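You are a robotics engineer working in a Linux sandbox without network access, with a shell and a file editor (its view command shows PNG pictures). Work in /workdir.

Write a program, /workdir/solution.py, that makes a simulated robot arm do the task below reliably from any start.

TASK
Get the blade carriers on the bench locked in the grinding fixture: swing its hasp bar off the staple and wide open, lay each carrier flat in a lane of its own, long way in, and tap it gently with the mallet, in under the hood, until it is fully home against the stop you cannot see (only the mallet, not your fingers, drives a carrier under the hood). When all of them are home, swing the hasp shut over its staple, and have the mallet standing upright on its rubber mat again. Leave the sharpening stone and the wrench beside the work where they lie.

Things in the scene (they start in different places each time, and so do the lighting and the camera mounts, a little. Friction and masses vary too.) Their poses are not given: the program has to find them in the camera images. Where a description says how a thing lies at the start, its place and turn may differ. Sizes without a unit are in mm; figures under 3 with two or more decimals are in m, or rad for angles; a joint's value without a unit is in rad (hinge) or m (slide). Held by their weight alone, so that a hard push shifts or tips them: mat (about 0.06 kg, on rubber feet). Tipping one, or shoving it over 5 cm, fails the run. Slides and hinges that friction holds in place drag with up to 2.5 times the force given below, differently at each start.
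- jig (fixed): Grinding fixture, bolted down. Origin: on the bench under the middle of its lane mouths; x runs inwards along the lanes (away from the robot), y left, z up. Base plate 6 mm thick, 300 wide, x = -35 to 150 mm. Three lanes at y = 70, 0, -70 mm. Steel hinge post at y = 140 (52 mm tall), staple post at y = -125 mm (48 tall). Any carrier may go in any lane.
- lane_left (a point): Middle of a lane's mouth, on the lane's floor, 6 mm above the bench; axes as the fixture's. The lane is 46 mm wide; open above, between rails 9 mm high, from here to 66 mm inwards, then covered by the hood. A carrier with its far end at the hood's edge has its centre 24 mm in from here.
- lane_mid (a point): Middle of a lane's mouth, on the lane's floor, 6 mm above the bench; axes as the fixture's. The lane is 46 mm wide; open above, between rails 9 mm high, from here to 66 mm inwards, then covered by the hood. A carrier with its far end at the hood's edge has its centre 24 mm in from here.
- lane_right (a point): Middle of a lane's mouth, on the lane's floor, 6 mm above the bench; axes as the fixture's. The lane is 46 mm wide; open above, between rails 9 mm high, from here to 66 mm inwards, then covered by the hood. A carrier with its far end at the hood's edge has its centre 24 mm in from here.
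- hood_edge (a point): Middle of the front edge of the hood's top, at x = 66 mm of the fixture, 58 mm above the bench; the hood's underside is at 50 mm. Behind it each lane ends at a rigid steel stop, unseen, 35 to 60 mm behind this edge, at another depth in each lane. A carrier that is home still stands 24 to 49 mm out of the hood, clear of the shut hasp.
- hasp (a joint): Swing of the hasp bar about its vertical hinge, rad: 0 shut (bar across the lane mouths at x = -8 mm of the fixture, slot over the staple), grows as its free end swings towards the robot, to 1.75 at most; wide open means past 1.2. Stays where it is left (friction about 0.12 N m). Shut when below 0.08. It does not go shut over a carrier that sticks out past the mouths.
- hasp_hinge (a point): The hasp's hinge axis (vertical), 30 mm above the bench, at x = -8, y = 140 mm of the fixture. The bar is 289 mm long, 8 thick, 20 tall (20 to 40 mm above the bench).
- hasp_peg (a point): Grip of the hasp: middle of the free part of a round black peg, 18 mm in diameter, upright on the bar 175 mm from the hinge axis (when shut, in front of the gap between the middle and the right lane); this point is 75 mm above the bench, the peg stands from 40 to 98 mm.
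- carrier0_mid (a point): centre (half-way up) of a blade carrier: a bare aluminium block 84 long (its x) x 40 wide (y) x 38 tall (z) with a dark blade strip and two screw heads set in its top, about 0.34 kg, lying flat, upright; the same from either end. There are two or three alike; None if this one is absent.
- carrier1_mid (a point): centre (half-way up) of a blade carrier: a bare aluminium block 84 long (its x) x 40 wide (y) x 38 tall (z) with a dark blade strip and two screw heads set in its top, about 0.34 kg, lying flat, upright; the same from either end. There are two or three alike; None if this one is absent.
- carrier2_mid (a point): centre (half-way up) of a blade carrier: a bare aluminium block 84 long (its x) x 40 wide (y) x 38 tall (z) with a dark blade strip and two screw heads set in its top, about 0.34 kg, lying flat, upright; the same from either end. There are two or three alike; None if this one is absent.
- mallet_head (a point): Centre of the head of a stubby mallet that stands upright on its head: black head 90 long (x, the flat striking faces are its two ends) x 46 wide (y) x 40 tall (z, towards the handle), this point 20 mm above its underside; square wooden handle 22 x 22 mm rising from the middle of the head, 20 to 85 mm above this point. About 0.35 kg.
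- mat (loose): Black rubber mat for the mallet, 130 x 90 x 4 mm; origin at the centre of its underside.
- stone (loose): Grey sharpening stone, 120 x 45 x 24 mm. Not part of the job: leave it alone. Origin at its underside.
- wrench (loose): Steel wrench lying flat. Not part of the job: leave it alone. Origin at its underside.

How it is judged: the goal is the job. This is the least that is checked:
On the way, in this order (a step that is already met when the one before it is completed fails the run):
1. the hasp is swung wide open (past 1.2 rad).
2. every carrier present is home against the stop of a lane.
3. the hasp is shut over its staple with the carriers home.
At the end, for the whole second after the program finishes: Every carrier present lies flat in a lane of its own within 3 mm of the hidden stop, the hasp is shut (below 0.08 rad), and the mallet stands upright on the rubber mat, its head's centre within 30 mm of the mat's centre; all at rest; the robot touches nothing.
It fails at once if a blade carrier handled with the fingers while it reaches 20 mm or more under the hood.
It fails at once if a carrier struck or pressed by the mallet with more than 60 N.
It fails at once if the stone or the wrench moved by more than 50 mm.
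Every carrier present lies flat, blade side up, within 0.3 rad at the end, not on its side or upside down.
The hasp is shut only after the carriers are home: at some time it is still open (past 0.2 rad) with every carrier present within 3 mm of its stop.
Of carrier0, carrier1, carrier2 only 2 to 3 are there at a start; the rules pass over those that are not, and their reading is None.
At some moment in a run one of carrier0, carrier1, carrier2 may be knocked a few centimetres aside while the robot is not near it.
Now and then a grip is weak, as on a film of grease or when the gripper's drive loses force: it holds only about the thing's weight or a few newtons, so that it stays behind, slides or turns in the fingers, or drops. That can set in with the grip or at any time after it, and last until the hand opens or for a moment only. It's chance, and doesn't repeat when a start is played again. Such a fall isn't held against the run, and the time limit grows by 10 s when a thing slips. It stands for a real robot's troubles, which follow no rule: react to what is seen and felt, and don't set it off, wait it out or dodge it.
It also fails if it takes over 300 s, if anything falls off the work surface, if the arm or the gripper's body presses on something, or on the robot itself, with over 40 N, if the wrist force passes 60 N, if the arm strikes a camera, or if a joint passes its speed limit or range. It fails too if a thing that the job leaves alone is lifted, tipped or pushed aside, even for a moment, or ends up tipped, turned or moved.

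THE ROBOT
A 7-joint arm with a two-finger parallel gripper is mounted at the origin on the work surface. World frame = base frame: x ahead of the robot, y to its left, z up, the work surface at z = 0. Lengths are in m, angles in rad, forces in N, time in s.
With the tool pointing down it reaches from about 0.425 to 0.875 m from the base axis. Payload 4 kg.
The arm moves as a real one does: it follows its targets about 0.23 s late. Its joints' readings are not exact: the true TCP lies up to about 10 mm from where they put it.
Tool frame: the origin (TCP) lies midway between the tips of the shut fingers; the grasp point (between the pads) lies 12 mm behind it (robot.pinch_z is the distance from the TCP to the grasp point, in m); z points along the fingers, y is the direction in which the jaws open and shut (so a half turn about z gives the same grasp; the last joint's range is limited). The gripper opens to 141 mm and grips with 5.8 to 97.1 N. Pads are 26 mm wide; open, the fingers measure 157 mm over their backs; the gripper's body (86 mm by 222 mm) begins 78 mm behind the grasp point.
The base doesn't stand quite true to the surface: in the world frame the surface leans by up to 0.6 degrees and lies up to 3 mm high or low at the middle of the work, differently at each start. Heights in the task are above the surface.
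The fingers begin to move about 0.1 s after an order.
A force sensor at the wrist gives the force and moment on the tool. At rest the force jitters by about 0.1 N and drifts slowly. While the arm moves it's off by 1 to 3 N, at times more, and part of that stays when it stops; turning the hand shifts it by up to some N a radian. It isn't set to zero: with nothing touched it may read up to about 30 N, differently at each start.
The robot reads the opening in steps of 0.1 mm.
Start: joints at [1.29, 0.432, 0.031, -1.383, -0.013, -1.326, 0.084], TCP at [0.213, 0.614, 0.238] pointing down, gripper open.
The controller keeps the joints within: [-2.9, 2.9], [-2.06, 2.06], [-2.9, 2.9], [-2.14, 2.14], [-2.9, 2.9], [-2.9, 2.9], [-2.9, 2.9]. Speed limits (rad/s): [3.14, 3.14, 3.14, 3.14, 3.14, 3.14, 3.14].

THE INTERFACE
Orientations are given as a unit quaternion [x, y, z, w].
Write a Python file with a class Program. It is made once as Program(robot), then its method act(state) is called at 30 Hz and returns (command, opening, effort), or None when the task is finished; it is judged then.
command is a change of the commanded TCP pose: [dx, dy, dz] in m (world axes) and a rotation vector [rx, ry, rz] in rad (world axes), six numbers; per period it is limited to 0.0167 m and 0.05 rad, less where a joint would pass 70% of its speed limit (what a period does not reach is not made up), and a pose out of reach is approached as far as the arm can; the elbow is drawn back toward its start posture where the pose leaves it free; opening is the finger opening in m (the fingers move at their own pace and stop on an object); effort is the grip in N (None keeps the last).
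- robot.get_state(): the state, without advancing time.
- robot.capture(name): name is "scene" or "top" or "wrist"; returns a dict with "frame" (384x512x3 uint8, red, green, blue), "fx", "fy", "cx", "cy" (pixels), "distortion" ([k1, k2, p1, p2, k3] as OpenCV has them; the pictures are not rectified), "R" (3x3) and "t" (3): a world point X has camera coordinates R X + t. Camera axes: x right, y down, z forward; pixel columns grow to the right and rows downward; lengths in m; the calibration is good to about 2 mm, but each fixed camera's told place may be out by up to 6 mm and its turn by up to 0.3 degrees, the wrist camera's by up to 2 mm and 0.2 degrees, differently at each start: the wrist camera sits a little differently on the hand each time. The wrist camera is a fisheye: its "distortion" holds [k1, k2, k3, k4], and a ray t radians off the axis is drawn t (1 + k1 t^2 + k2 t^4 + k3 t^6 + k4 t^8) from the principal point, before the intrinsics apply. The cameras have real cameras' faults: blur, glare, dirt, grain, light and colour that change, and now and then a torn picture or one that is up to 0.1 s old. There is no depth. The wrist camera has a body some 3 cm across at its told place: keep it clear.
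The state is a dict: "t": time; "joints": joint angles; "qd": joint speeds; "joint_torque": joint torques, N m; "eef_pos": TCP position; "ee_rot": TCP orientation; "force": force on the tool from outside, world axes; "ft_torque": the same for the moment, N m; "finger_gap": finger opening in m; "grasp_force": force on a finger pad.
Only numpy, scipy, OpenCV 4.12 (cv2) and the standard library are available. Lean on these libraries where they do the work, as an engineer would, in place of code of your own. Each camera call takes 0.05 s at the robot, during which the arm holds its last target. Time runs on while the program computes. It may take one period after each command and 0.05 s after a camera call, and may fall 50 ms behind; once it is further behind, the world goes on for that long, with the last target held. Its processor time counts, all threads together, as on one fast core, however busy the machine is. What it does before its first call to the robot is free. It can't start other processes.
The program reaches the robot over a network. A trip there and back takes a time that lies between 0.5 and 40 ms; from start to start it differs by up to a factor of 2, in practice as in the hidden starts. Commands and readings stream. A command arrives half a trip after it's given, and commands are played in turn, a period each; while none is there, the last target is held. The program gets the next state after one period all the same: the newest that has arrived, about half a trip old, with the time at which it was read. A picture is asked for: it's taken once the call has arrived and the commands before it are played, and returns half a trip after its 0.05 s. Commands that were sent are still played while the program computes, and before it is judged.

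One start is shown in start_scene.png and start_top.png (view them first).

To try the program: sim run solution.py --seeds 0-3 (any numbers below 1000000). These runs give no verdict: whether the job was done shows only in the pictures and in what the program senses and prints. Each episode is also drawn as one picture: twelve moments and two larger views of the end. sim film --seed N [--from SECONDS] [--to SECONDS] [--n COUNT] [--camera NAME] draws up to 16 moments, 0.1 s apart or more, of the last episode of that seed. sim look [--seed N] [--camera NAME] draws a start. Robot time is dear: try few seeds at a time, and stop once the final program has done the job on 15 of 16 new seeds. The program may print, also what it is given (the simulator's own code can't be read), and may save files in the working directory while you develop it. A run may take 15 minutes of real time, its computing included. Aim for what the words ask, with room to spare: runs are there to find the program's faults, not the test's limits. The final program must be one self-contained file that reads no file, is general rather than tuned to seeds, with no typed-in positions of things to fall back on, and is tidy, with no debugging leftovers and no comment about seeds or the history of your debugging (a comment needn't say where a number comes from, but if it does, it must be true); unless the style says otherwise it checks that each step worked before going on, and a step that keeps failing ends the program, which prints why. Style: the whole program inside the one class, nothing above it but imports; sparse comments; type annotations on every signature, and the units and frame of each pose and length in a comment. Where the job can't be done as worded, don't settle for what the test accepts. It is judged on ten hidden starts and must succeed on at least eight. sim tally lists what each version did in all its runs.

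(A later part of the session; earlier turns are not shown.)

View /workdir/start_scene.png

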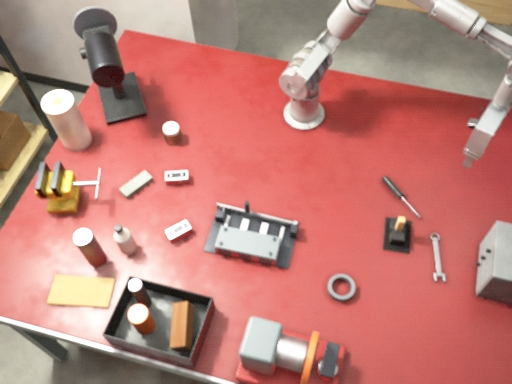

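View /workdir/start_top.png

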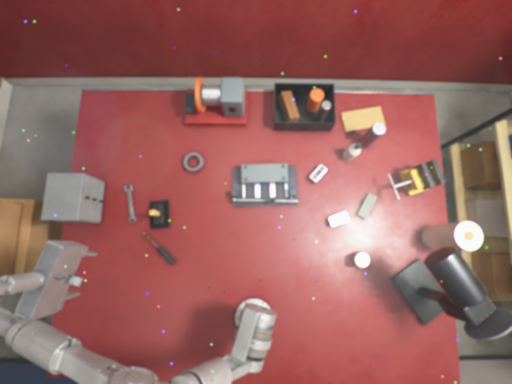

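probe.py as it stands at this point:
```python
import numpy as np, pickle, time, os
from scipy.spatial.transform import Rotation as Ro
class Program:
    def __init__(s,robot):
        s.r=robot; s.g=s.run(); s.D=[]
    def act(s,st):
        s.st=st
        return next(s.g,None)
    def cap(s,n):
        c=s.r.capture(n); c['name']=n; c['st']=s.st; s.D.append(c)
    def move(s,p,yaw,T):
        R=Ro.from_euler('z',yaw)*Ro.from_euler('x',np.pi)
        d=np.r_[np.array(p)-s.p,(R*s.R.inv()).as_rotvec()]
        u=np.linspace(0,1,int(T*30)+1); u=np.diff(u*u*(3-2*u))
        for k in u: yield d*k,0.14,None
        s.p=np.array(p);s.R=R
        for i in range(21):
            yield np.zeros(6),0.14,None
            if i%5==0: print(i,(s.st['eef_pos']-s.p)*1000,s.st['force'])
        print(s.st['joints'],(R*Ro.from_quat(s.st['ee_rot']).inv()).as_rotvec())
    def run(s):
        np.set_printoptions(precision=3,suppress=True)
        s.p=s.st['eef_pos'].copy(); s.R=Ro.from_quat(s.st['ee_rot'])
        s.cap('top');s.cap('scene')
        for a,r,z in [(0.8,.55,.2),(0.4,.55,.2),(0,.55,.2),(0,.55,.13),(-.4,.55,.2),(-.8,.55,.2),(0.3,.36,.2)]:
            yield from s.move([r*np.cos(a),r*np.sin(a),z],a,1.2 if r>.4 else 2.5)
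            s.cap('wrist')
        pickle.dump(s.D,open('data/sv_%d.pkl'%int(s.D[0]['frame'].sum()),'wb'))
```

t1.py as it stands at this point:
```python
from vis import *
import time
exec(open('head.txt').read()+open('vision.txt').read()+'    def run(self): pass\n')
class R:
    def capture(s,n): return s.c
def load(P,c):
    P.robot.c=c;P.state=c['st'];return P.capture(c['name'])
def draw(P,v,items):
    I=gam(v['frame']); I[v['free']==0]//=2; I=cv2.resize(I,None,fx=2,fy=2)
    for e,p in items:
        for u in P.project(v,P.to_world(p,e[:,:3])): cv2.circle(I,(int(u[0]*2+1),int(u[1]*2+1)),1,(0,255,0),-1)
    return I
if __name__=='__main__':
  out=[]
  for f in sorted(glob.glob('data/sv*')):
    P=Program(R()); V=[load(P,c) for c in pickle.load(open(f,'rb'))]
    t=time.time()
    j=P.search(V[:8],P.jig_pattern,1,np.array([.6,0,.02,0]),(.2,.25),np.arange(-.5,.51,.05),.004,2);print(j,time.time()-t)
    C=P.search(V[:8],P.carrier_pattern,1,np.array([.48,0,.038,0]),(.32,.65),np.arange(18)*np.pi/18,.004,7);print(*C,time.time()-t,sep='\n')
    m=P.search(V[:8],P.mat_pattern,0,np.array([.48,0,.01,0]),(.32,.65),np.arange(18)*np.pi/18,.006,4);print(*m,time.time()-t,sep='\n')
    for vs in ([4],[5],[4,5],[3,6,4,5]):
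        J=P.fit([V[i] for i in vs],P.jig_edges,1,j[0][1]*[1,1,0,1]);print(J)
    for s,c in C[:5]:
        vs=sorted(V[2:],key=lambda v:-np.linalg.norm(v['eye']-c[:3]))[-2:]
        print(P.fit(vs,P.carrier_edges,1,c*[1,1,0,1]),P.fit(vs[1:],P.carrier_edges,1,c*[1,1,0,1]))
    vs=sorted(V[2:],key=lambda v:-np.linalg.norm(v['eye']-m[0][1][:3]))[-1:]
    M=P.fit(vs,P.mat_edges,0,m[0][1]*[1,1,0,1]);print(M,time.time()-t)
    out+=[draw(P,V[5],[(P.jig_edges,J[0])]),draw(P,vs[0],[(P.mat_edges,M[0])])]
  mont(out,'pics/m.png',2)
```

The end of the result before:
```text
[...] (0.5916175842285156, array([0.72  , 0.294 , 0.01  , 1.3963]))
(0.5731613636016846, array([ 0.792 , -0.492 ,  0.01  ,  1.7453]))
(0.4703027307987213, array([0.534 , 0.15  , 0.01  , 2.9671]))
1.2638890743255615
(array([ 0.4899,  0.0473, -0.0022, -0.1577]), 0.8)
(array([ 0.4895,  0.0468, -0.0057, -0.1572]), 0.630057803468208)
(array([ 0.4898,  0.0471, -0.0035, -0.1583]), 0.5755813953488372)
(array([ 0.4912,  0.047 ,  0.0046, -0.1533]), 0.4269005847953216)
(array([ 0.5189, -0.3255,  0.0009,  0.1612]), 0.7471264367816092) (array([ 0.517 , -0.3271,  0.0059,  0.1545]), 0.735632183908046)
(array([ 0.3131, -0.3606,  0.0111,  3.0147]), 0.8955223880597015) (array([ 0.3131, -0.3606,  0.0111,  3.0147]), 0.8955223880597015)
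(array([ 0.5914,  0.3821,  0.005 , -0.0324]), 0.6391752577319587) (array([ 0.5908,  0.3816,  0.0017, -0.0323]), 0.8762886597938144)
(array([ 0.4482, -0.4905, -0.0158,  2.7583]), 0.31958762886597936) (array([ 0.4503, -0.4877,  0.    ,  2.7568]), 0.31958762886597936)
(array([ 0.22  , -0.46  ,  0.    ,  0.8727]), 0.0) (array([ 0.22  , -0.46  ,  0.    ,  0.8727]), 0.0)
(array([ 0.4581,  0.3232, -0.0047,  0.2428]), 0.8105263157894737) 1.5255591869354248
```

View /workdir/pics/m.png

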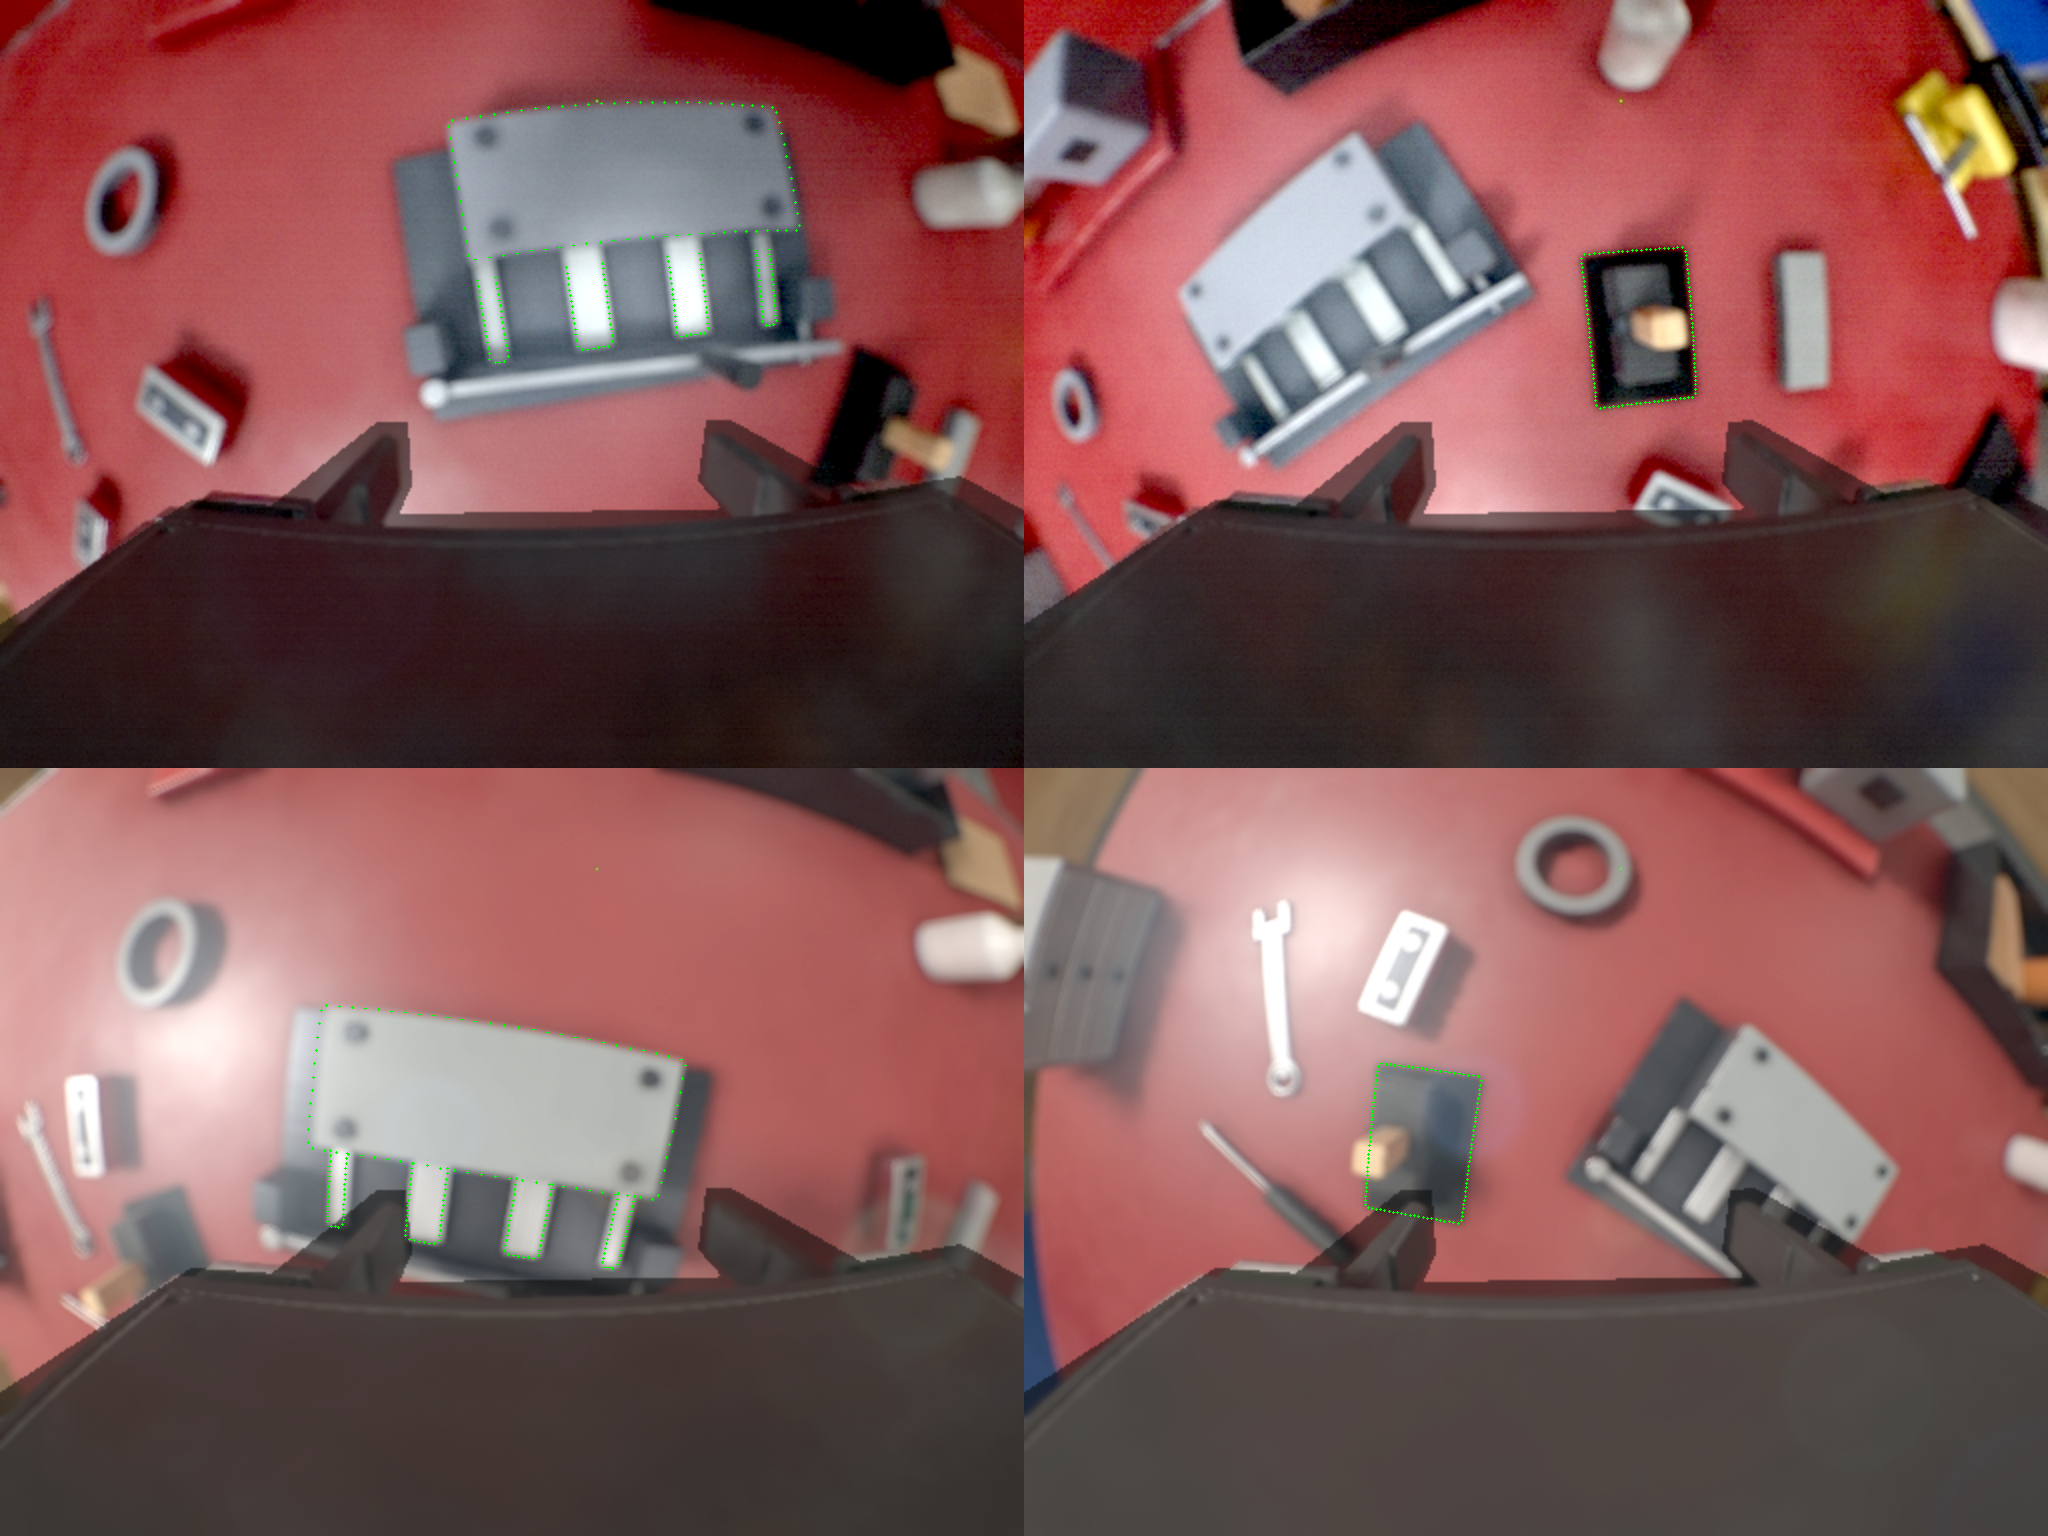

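```bash
cd /workdir; cat > motion.txt <<'E'
    # ---------------------------------------------------------------- motion

    def attitude(self, hand: np.ndarray) -> Rotation:
        """Tool orientation; close to the base it leans, as the elbow cannot fold any further."""
        wrist_reach, wrist_to_tcp, shoulder_z = 0.405, 0.345, 0.36  # m
        least = np.sqrt(max(wrist_reach ** 2 - (hand[2] + wrist_to_tcp - shoulder_z) ** 2, 0))
        lean = max(least - np.hypot(*hand[:2]), 0) / wrist_to_tcp
        return (Rotation.from_rotvec(lean * self.turn(self.bearing(hand))[:, 1])
                * Rotation.from_euler("ZYX", [hand[3], hand[4], np.pi]))

    def measured(self) -> np.ndarray:
        jaws = Rotation.from_quat(self.state["ee_rot"]).apply([0, 1, 0])
        yaw = self.nearest(self.bearing(jaws) + np.pi / 2, self.hand[3], 2 * np.pi)
        return np.r_[self.state["eef_pos"], yaw, self.hand[4]]

    def force(self, periods: int = 2) -> np.ndarray:
        return np.mean(self.forces[-periods:], axis=0)

    def step(self, hand: np.ndarray, trim: Any = 0.0) -> Generator:
        """One period; on the world axes marked in trim the tracking error is fed back."""
        shift = hand[:3] - self.hand[:3] + 0.07 * np.multiply(trim, hand[:3] - self.state["eef_pos"])
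        spin = (self.attitude(hand) * self.attitude(self.hand).inv()).as_rotvec()
        self.hand = np.array(hand)
        yield np.r_[shift, spin], self.opening, self.effort

    def wait(self, seconds: float) -> Generator:
        for _ in range(round(seconds * self.RATE)):
            yield from self.step(self.hand)

    def settle(self, tolerance: float = 0.0008) -> Generator:
        yield from self.wait(0.35)
        for _ in range(self.RATE):
            yield from self.step(self.hand, 1.0)
            if np.linalg.norm(self.hand[:3] - self.state["eef_pos"]) < tolerance:
                break

    def follow(self, path: Callable, seconds: float, limit: float, trim: Any = 0.0) -> Generator:
        """Runs along path(0..1); gives False, backed off, if the force changes by more than limit."""
        zero = self.force(4)
        trail = [self.hand]
        for u in np.linspace(0, 1, 2 + int(seconds * self.RATE))[1:]:
            yield from self.step(path(u * u * (3 - 2 * u)), trim)
            if np.linalg.norm(self.force() - zero) > limit:
                print('bump', self.state['t'], self.force() - zero, self.hand) #DBG
                for hand in trail[:-14:-1]:
                    yield from self.step(hand)
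                return False
            trail.append(self.hand)
        return True

    def move(self, goal: np.ndarray, speed: float = 0.4, limit: float = 20.0) -> Generator:
        """To the hand pose goal: straight if it is near, else round the base. speed is the peak, m/s."""
        start, change = self.hand, goal - self.hand
        distance = np.linalg.norm(change[:3])

        def path(u: float) -> np.ndarray:
            hand = start + u * change
            if np.hypot(*change[:2]) > 0.15:
                bearing = (1 - u) * self.bearing(start) + u * self.bearing(goal)
                hand[:2] = self.turn(bearing)[:2, 0] * ((1 - u) * np.hypot(*start[:2]) + u * np.hypot(*goal[:2]))
            return hand

        seconds = max(1.5 * distance / speed, 1.25 * np.linalg.norm(change[3:]), np.sqrt(6 * distance))
        vertical = np.hypot(*change[:2]) < 0.001
        return (yield from self.follow(path, seconds, limit, (vertical, vertical, 0)))

    def move_z(self, z: float, speed: float = 0.25, limit: float = 20.0) -> Generator:
        return (yield from self.move(np.r_[self.hand[:2], z, self.hand[3:]], speed, limit))

    def travel(self, goal: np.ndarray, tolerance: float = 0.003) -> Generator:
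        """Up clear of the work if need be, over to the hand pose goal, and to rest there."""
        height = min(goal[2], self.jig[2] + self.CLEAR_Z)
        if self.hand[2] < height - 0.015:
            yield from self.move_z(height)
        if not (yield from self.move(goal)):
            raise self.Miss("the hand ran into something")
        yield from self.settle(tolerance)

    def touch_down(self, depth: float) -> Generator:
        """Creeps down by at most depth until the load rests on something."""
        yield from self.settle(0.0006)
        zero = self.force(5)[2]
        creep = np.array([0, 0, 0.008 / self.RATE, 0, 0])
        for _ in range(int(depth / creep[2])):
            yield from self.step(self.hand - creep, (1, 1, 0))
            if self.force()[2] - zero > 3.5:
                rest = self.state["eef_pos"][2]
                yield from self.step(np.r_[self.hand[:2], rest, self.hand[3:]])
                yield from self.wait(0.2)
                return True
        return False

    def jaws(self, opening: float, effort: float = 40.0) -> Generator:
        self.opening, self.effort = opening, effort
        yield from self.wait(0.25)
        for _ in range(20):
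            gap = self.state["finger_gap"]
            yield from self.wait(0.13)
            if abs(self.state["finger_gap"] - gap) < 0.0003:
                break

    def hand_at(self, pose: np.ndarray, point: Sequence[float], yaw: float = 0.0) -> np.ndarray:
        """Hand pose for a point and a yaw given in the frame of pose."""
        return np.r_[self.to_world(pose, point), pose[3] + yaw, 0]

    def look(self, pose: np.ndarray, x: float = 0.0, y: float = 0.0) -> Generator:
        """A picture from straight above the point (x, y) of pose's frame."""
        goal = self.hand_at(pose, (x - self.lens[0], y + self.lens[1], 0))
        goal[2] = self.jig[2] + self.CLEAR_Z
        if self.hand[2] < goal[2] - 0.015:
            yield from self.move_z(goal[2])
        self.opening = 0.14
        yield from self.travel(goal)
        return self.capture()

E
cat > task.txt <<'E'
    # ---------------------------------------------------------------- finding things

    def survey(self) -> Generator:
        views = [self.capture("top"), self.capture("scene")]
        for bearing in np.linspace(0.85, -0.85, 5) * np.sign(self.hand[1]):
            yield from self.travel(self.hand_at(np.array([0, 0, 0, bearing]), (0.45, 0, 0.21)))
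            views.append(self.capture())
        return views

    def closest(self, views: list, pose: np.ndarray, count: int = 2) -> list:
        return sorted(views, key=lambda view: np.linalg.norm(view["eye"] - pose[:3]))[:count]

    def on_bench(self, pose: np.ndarray, height: float = 0.0) -> np.ndarray:
        """pose at a height above the bench, turned by a half turn if it then faces away from the base."""
        return np.r_[pose[:2], self.jig[2] + height, self.nearest(pose[3], self.bearing(pose))]

    def over_jig(self, pose: np.ndarray) -> bool:
        x, y, _ = self.to_local(self.jig, pose[:3])
        return -0.035 < x < 0.16 and abs(y) < 0.16

    def search_bench(self, views: list, pattern: list, channel: int, z: float, cell: float, count: int) -> list:
        found = self.search(views, pattern, channel, np.array([0.48, 0, z, 0]), (0.32, 0.66),
                            np.arange(18) * np.pi / 18, cell, count)
        return [pose for score, pose in found
                if score > 0.25 and 0.33 < np.hypot(*pose[:2]) < 0.86 and not self.over_jig(pose)]

    def carrier_in(self, view: dict, near: np.ndarray, span: float) -> tuple:
        """Pose of the likeliest carrier within span of near, and how well it matches (0 to 1)."""
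        score, pose = self.search([view], self.carrier_pattern, self.GREEN, self.on_bench(near, self.CARRIER_TOP),
                                  (span, span), np.arange(24) * np.pi / 24, 0.002)[0]
        pose, share = self.fit([view], self.carrier_edges, self.GREEN, self.on_bench(pose))
        print('  carrier', pose, round(score, 2), round(share, 2)) #DBG
        return pose, (score + share) / 2

    def find_carriers(self, views: list) -> list:
        rated = [max((self.carrier_in(view, pose, 0.014) for view in self.closest(views, pose)), key=lambda r: r[1])
                 for pose in self.search_bench(views, self.carrier_pattern, self.GREEN, self.CARRIER_TOP, 0.004, 12)]
        return [pose for pose, rating in sorted(rated, key=lambda r: -r[1])[:3] if rating > 0.62]

    def find_mat(self, views: list) -> None:
        rated = []
        for near in self.search_bench(views, self.mat_pattern, self.RED, 0.01, 0.006, 5):
            for view in self.closest(views, near):
                score, pose = self.search([view], self.mat_pattern, self.RED, near, (0.015, 0.015),
                                          np.linspace(-0.2, 0.2, 9), 0.003)[0]
                pose, share = self.fit([view], self.mat_edges, self.RED, self.on_bench(pose))
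                print('  mat', pose, round(score, 2), round(share, 2)) #DBG
                rated.append((pose, (score + share) / 2))
        self.mat, rating = max(rated, key=lambda r: r[1], default=(self.mat, 0))
        if rating < 0.5:
            raise self.Miss("the mat is not to be seen")
        self.mallet = self.on_bench(self.mat, self.MAT_TOP)

    def find_work(self) -> Generator:
        views = yield from self.survey()
        _, pose = self.search(views, self.jig_pattern, self.GREEN, np.array([0.62, 0, 0.02, 0]), (0.2, 0.3),
                              np.linspace(-0.6, 0.6, 25), 0.004)[0]
        self.jig = self.on_bench(pose)
        view = yield from self.look(self.jig, 0.03)
        _, pose = self.search([view], self.jig_pattern, self.GREEN, self.hand_at(self.jig, (0.058, 0, self.RAIL_Z)),
                              (0.02, 0.02), np.linspace(-0.06, 0.06, 7), 0.002)[0]
        pose, share = self.fit([view], self.jig_edges, self.GREEN, self.on_bench(pose), 0.01)
        print('jig', self.jig, pose, share) #DBG
        if share < 0.4:
            raise self.Miss("the fixture is not to be seen")
        self.jig = pose
        self.find_mat(views)
        self.loose = self.find_carriers(views)
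        if len(self.loose) < 2:
            raise self.Miss("fewer than two carriers are to be seen")

    def tail_in(self, view: dict, lane: int) -> Optional[np.ndarray]:
        """Rear end of the carrier in a lane: x of the fixture and y from the lane's middle, m."""
        centre = self.hand_at(self.jig, (0.005, self.LANES[lane], self.FLOOR_Z + self.CARRIER_TOP))
        score, pose = self.search([view], self.tail_pattern, self.GREEN, centre, (0.047, 0.012),
                                  (-0.05, 0, 0.05), 0.001)[0]
        tail = self.to_local(self.jig, self.to_world(pose, (-self.CARRIER_HALF, 0, 0)))[:2] - (0, self.LANES[lane])
        print('  tail', lane, tail, round(score, 2)) #DBG
        return tail if score > 0.65 else None

    # ---------------------------------------------------------------- the hasp

    def peg_hand(self, angle: float, z: float) -> np.ndarray:
        """Hand pose on the peg's axis, z above the bench, with the jaws along the peg's path."""
        x, y = np.array(self.HINGE) - self.PEG_RADIUS * np.array([np.sin(angle), np.cos(angle)])
        return self.hand_at(self.jig, (x, y, z), np.pi / 2 - angle)

    def swing_hasp(self, goal: float) -> Generator:
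        start = self.hasp
        self.opening = 0.05
        yield from self.travel(self.peg_hand(start, self.CLEAR_Z))
        if not (yield from self.move(self.peg_hand(start, self.PEG_GRIP_Z), 0.08, 8)):
            raise self.Miss("the fingers landed on the peg")
        yield from self.settle()
        yield from self.jaws(0, 10)
        if abs(self.state["finger_gap"] - 0.018) > 0.005:
            raise self.Miss("the peg is not between the fingers")
        near = max(goal, 0.06)
        yield from self.follow(lambda u: self.peg_hand(start + u * (near - start), self.PEG_GRIP_Z),
                               0.5 + 2 * abs(near - start), 20)
        if goal < near:
            yield from self.follow(lambda u: self.peg_hand(near + u * (goal - near), self.PEG_GRIP_Z), 1.2, 7)
        yield from self.wait(0.4)
        x, y = self.HINGE - self.to_local(self.jig, self.state["eef_pos"])[:2]
        self.hasp = float(np.arctan2(x, y))
        held = abs(self.state["finger_gap"] - 0.018) < 0.005
        yield from self.jaws(0.04)
        yield from self.move_z(self.jig[2] + self.CLEAR_Z)
        if not held or abs(self.hasp - goal) > 0.04 + 0.1 * goal:
            raise self.Miss(f"the hasp stopped at {self.hasp:.2f} rad")
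        print(f"Hasp swung to {self.hasp:.3f} rad")

    # ---------------------------------------------------------------- carrying

    def pick(self, pose: np.ndarray, grip_z: float, width: float, effort: float) -> Generator:
        """Takes the thing at pose from above and lifts it a little."""
        self.opening = width + 0.018
        goal = self.hand_at(pose, (0, 0, grip_z))
        yield from self.travel(np.r_[goal[:2], self.hand[2], goal[3:]])
        yield from self.jaws(self.opening)
        if not (yield from self.move(goal, 0.1, 8)):
            raise self.Miss("the fingers landed on something")
        yield from self.settle()
        empty = self.force(6)[2]
        yield from self.jaws(0, 15)
        yield from self.jaws(0, effort)
        yield from self.move_z(goal[2] + 0.015)
        yield from self.wait(0.4)
        print('  picked', self.state['t'], self.state['finger_gap'], self.state['grasp_force'], empty - self.force(5)[2]) #DBG
        if abs(self.state["finger_gap"] - width) > 0.003 or empty - self.force(5)[2] < 1.2:
            raise self.Miss("the grip did not lift it")

    def hand_for(self, pose: np.ndarray, held: np.ndarray) -> np.ndarray:
        """Hand pose that brings the load, which is now at the pose held, to pose."""
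        hand = self.measured()
        return self.hand_at(pose, self.to_local(held, hand[:3]), hand[3] - held[3])

    def lay_carrier(self, lane: int) -> Generator:
        first = yield from self.look(self.on_bench(self.loose[0]))
        pose, rating = self.carrier_in(first, self.loose[0], 0.07)
        if rating < 0.6:
            raise self.Miss("the carrier is not where it was")
        yield from self.travel(self.hand_at(self.on_bench(pose), (0, 0, self.CLEAR_Z - 0.01)))
        pose, share = self.fit([first, self.capture()], self.carrier_edges, self.GREEN, pose)
        print('  two views', pose, share) #DBG
        yield from self.pick(pose, self.CARRIER_GRIP_Z, 0.04, 60)
        yield from self.move_z(0.145)
        yield from self.travel(self.hand_at(self.jig, (self.LAY_X, self.LANES[lane], 0.145)))
        yield from self.move_z(self.jig[2] + 0.09)
        yield from self.settle()
        view = self.capture()
        held, share = self.fit([view], self.carrier_edges, self.GREEN, self.measured()[:4] - (0, 0, self.CARRIER_GRIP_Z, 0), 0.002)
        print('  held', self.to_local(self.measured(), held[:3]), held[3] - self.measured()[3], share) #DBG
        print('  rejig', self.fit([view], self.jig_edges, self.GREEN, self.jig, 0.002)) #DBG
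        goal = self.hand_for(self.hand_at(self.jig, (self.LAY_X, self.LANES[lane], self.FLOOR_Z)), held)
        yield from self.move(np.r_[goal[:2], self.hand[2], goal[3:]])
        yield from self.move_z(goal[2] + 0.015, 0.06, 7)
        ok = yield from self.touch_down(0.028)
        print('  laid', ok, self.state['t'], self.measured() - goal, self.measured()[2] - self.jig[2] - 0.024) #DBG
        yield from self.jaws(0.054)
        view = yield from self.look(self.jig, 0.03)
        print('  rejig', self.fit([view], self.jig_edges, self.GREEN, self.jig, 0.002)) #DBG
        self.tails = [self.tail_in(view, i) for i in range(3)]
        self.loose.pop(0)

    def take_mallet(self) -> Generator:
        view = yield from self.look(self.mallet)
        self.mat, share = self.fit([view], self.mat_edges, self.RED, self.mat)
        print('  mat', self.mat, share) #DBG
        score, pose = self.search([view], self.handle_pattern, self.GREEN, self.mallet + (0, 0, self.HANDLE_TOP, 0),
                                  (0.04, 0.04), np.linspace(-0.75, 0.75, 16), 0.001)[0]
        pose, share = self.fit([view], self.handle_edges, self.GREEN, pose - (0, 0, self.HANDLE_TOP, 0), 0.002)
        print('  handle', score, pose, share, self.fit([view], self.head_edges, self.GREEN, pose, 0.002)) #DBG
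        yield from self.travel(self.hand_at(self.on_bench(pose), (0, 0, self.CLEAR_Z)))
        pose, share = self.fit([view, self.capture()], self.handle_edges, self.GREEN, pose)
        print('  two views', pose, share) #DBG
        yield from self.pick(pose, self.MALLET_GRIP_Z, 0.022, 90)
        self.capture()

    def tap_home(self, lane: int) -> Generator:
        def hand(x: float, z: float = 0.022) -> np.ndarray:
            return self.hand_at(self.jig, (x - self.HEAD_HALF, self.LANES[lane], z + self.MALLET_GRIP_Z))

        x = self.tails[lane][0] - 0.004
        yield from self.travel(np.r_[hand(-0.04)[:2], self.hand[2], self.jig[3], 0])
        yield from self.move(hand(-0.04), 0.12, 8)
        yield from self.move(hand(x))
        yield from self.settle()
        self.tail_in(self.capture(), lane)
        inwards = self.turn(self.jig[3])[:, 0]
        zero = self.force(6)
        while x < self.HOME_X[1] + 0.008:
            x += float(np.clip(self.HOME_X[0] - 0.003 - x, 0.0015, 0.01))
            start = len(self.forces)
            yield from self.move(hand(x))
            yield from self.wait(0.1)
            yield from self.move(hand(x - 0.005))
            yield from self.wait(0.2)
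            blow = ((zero - self.forces[start:]) @ inwards).max()
            print('tap', round(self.state['t'], 1), round(x, 4), round(blow, 1), self.state['grasp_force'], end='') #DBG
            self.tail_in(self.capture(), lane)
            if blow > 18:
                break
        yield from self.move(hand(-0.04))

    def run(self) -> Generator:
        self.hand = self.measured()
        yield from self.find_work()
        yield from self.swing_hasp(self.HASP_OPEN)
        for lane in range(len(self.loose)):
            yield from self.lay_carrier(lane)
        yield from self.take_mallet()
        yield from self.move_z(0.16)
        for lane in range(3):
            if self.tails[lane] is not None:
                yield from self.tap_home(lane)
        yield from self.move_z(0.16)
        yield from self.travel(self.hand_at(self.mat, (0, 0, 0.16)))
        yield from self.move_z(self.mat[2] + 0.063, 0.1)
        yield from self.touch_down(0.025)
        print('mallet down', self.measured()[2] - self.mat[2] - 0.051) #DBG
        yield from self.jaws(0.05)
        view = yield from self.look(self.jig, 0.03)
        self.tails = [self.tail_in(view, i) for i in range(3)]
        yield from self.swing_hasp(0)
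E
python3 - <<'E'
h=open('head.txt').read()
h=h.replace("    def __init__",'''    class Miss(RuntimeError):
        """A step did not work; it may be tried again."""

    def __init__''').replace("        self.lens =","        self.hasp = 0.0\n        self.loose: list = []\n        self.tails: list = [None] * 3\n        self.lens =")
open('head.txt','w').write(h)
v=open('vision.txt').read()
v=v.replace("        self.mat_pattern","        self.handle_pattern = [(box(0.042, 0.042), 0), (handle, 1)]\n        self.mat_pattern")
open('vision.txt','w').write(v)
E
cat > wrap.txt <<'E'

import pickle as _pk, traceback as _tb
np.set_printoptions(precision=4,suppress=True,linewidth=170)
_Base=Program
class _Rob:
    def __init__(s,r): s.r=r; s.D=[]; s.st=None; s.pinch_z=r.pinch_z
    def get_state(s): return s.r.get_state()
    def capture(s,n):
        c=s.r.capture(n); s.D.append(dict(c,name=n,st=s.st)); return c
class Program(_Base):
    def __init__(s,robot):
        super().__init__(_Rob(robot)); s.T=[]
    def act(s,st):
        s.robot.st=st
        try: o=super().act(st)
        except Exception: print(_tb.format_exc()); o=None
        s.T.append(dict(st,hand=s.hand.copy()))
        if o is None:
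            n='data/run_%d.pkl'%int(s.robot.D[0]['frame'].sum()); print(n)
            _pk.dump((s.robot.D,s.T,s.jig,s.mat),open(n,'wb'))
        return o
E
cat > build.sh <<'E'
cat head.txt vision.txt motion.txt task.txt > all.txt
cat all.txt wrap.txt > dev.py
grep -v '#DBG' all.txt > solution.py
E
sh build.sh; time sim run dev.py --seeds 2
```

```text
seed 2: ran (112.32 s, 1.29 s of it while the program computed)
  peaks (forces smoothed over 0.04 s; joint_speed as a share of its limit): {'wrist_N': 58.27, 'joint_speed': 0.38}
  printed:
    jig [ 0.4948  0.0497  0.     -0.1   ] [ 0.4914  0.0476 -0.005  -0.1614] 0.7065217391304348
      mat [ 0.4593  0.3244 -0.0067  0.2447] 0.77 0.86
      mat [ 0.4615  0.3219 -0.0018  0.2437] 0.61 0.75
      mat [ 0.7142  0.2782 -0.0041  1.2424] 0.4 0.08
      mat [ 0.7229  0.2859 -0.006   1.2418] 0.58 0.11
      mat [ 0.5084 -0.3381 -0.0025  0.1642] 0.44 0.28
      mat [ 0.51   -0.3523 -0.005   0.0855] 0.54 0.17
      mat [ 0.3318  0.3982 -0.005   1.2217] 0.45 0.0
      mat [ 0.3288  0.403  -0.0109  1.2726] 0.48 0.21
      carrier [ 0.3109 -0.3579  0.0018 -0.1233] 0.89 0.79
      carrier [ 0.3109 -0.3584  0.0007 -0.1149] 0.75 0.83
      carrier [ 0.5191 -0.324   0.0024  0.1527] 0.8 0.85
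      carrier [ 0.5176 -0.3251  0.0018  0.1557] 0.8 0.75
      carrier [ 0.4774 -0.499  -0.005  -0.3822] 0.62 0.34
      carrier [ 0.4571 -0.4776 -0.005  -0.48  ] 0.49 0.0
      carrier [ 0.5931  0.3836 -0.0027 -0.0215] 0.77 0.67
      carrier [ 0.5866  0.3829  0.0119 -0.0343] 0.73 0.71
      carrier [ 0.7363 -0.3703 -0.005   1.0908] 0.0 0.0
      carrier [ 0.747  -0.3869 -0.0051  0.1379] 0.3 0.16
      carrier [ 0.2016 -0.4602 -0.005  -2.6616] 0.35 0.0
      carrier [ 0.2033 -0.4643 -0.005  -2.6616] 0.22 0.0
      carrier [ 0.4776 -0.4992 -0.005  -0.3843] 0.6 0.36
      carrier [ 0.4814 -0.4957 -0.005  -0.4173] 0.51 0.28
      carrier [ 0.2895 -0.4575 -0.005  -2.138 ] 0.4 0.0
      carrier [ 0.2943 -0.4421 -0.005  -2.0071] 0.35 0.0
    Hasp swung to 1.500 rad
      carrier [ 0.3097 -0.3592  0.0007 -0.1315] 0.89 0.95
      two views [ 0.3101 -0.3593 -0.0005 -0.1266] 0.9074074074074074
      picked 29.4 0.039712 59.987470507621765 2.593508140537762
      held [ 0.0015  0.0005 -0.0167] 0.01062079904140667 0.95
      rejig (array([ 0.4912,  0.0476,  0.0008, -0.1563]), 0.6545454545454545)
      laid True 37.9 [-0.0001  0.0006  0.009   0.0023  0.    ] 0.007711004224924982
      rejig (array([ 0.49  ,  0.0457, -0.0002, -0.156 ]), 0.6304347826086957)
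      tail 0 [-0.026  -0.0003] 0.9
      tail 1 [0.     0.0113] 0.44
      tail 2 [-0.026   0.0003] 0.61
      carrier [ 0.5188 -0.3265  0.0005  0.1574] 0.9 0.96
      two views [ 0.5191 -0.3266 -0.0004  0.1609] 0.9259259259259259
      picked 48.1667 0.039712 59.98813033103943 2.5070846926044874
      held [ 0.0011  0.0004 -0.0171] 0.01086115088914244 0.926829268292683
      rejig (array([ 0.4909,  0.0476,  0.0005, -0.1592]), 0.6347305389221557)
      laid True 55.1 [ 0.0001 -0.0001  0.0079  0.0009  0.    ] 0.007074500725333818
      rejig (array([ 0.4901,  0.0461, -0.0004, -0.1552]), 0.592391304347826)
      tail 0 [-0.026  -0.0003] 0.9
      tail 1 [-0.025 -0.001] 0.91
      tail 2 [-0.026  -0.0027] 0.6
      carrier [ 0.5913  0.3835  0.004  -0.0359] 0.82 0.98
      two views [ 0.5915  0.3834  0.0038 -0.0361] 0.9629629629629629
      picked 65.0333 0.039712 59.96406376361847 2.837841185051733
      held [ 0.0007  0.0005 -0.0159] 0.015430314465132378 1.0
      rejig (array([ 0.4903,  0.0476,  0.0051, -0.1541]), 0.4911242603550296)
      laid True 72.475 [ 0.0001 -0.0001  0.0077  0.0008  0.    ] 0.0055592117663102875
      rejig (array([ 0.4906,  0.0483, -0.0009, -0.1629]), 0.5760869565217391)
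      tail 0 [-0.026  -0.0003] 0.9
      tail 1 [-0.043  0.002] 0.91
      tail 2 [-0.025 -0.002] 0.92
      mat [ 0.4598  0.3238 -0.0074  0.2398] 0.9545454545454546
      handle 0.9271472692489624 [ 0.466   0.3372 -0.001   0.2222] 1.0 (array([ 0.4654,  0.3369, -0.0026,  0.2058]), 0.6470588235294118)
      two views [0.466  0.3367 0.0039 0.2203] 1.0
      picked 82.175 0.021624 89.91119027137756 3.981699492329575
      tail 0 [-0.025 -0.001] 0.91
    tap 87.2 -0.02 1.2 73.1086277961731  tail 0 [-0.022 -0.001] 0.89
    tap 88.0 -0.01 3.1 73.10942888259888  tail 0 [-0.012 -0.001] 0.89
    tap 88.9 0.0 1.6 73.1091856956482  tail 0 [-0.002 -0.001] 0.88
    tap 89.8 0.01 2.1 73.10937523841858  tail 0 [ 0.007 -0.001] 0.88
    tap 90.6 0.014 1.4 73.10938239097595  tail 0 [0.011 0.   ] 0.88
    tap 91.4 0.0155 0.8 73.10937166213989  tail 0 [0.012 0.   ] 0.88
    tap 92.2 0.017 1.1 73.10905694961548  tail 0 [0.014 0.   ] 0.88
    tap 92.9 0.0185 0.9 73.10917854309082  tail 0 [0.015 0.   ] 0.88
    tap 93.7 0.02 1.1 73.10940742492676  tail 0 [0.017 0.   ] 0.88
    tap 94.5 0.0215 1.1 73.1093180179596  tail 0 [0.018 0.001] 0.87
    tap 95.2 0.023 1.0 73.10913920402527  tail 0 [0.02  0.001] 0.87
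    tap 96.0 0.0245 1.0 73.10945749282837  tail 0 [0.021 0.001] 0.87
    tap 96.8 0.026 1.0 73.10933232307434  tail 0 [0.023 0.001] 0.87
    tap 97.5 0.0275 1.3 73.10922503471375  tail 0 [0.024 0.001] 0.88
    tap 98.3 0.029 1.1 73.10919642448425  tail 0 [0.026 0.001] 0.87
    tap 99.1 0.0305 1.4 73.10929656028748  tail 0 [0.027 0.001] 0.87
    tap 99.8 0.032 1.2 73.10938239097595  tail 0 [0.029 0.001] 0.87
    tap 100.6 0.0335 2.4 73.1094217300415  tail 0 [0.029 0.001] 0.88
    tap 101.4 0.035 3.2 73.10952544212341  tail 0 [0.029 0.001] 0.88
    tap 102.2 0.0365 3.1 73.109210729599  tail 0 [0.029 0.001] 0.87
    tap 102.9 0.038 3.4 73.10924291610718  tail 0 [0.029 0.001] 0.88
    tap 103.7 0.0395 3.8 73.10913920402527  tail 0 [0.029 0.001] 0.87
    tap 104.5 0.041 4.3 73.10914635658264  tail 0 [0.029 0.001] 0.89
    tap 105.2 0.0425 6.2 89.9996280670166  tail 0 [0.029 0.001] 0.88
    tap 106.0 0.044 7.8 89.9998676776886  tail 0 [0.029 0.001] 0.89
    tap 106.8 0.0455 11.0 90.00073671340942  tail 0 [0.029 0.001] 0.89
    tap 107.5 0.047 13.3 90.0007688999176  tail 0 [0.029 0.001] 0.89
    tap 108.3 0.0485 15.6 90.00097990036011  tail 0 [0.029 0.001] 0.89
    tap 109.1 0.05 17.6 90.00139474868774  tail 0 [0.029 0.001] 0.89
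    bump 109.5583 [20.2329 -2.8298 -6.1625] [ 0.4494  0.1254  0.064  -0.1614  0.    ]
    bump 110.4917 [ 8.4261 18.897   2.026 ] [ 0.441   0.0808  0.064  -0.1614  0.    ]
    Stopped at 111 s: the hand ran into something
    data/run_64913074.pkl
seed 2 drawn, picture: /workdir/pics/film_4_2.png
1 run

real	2m26.392s
user	0m0.032s
sys	0m0.011s
```

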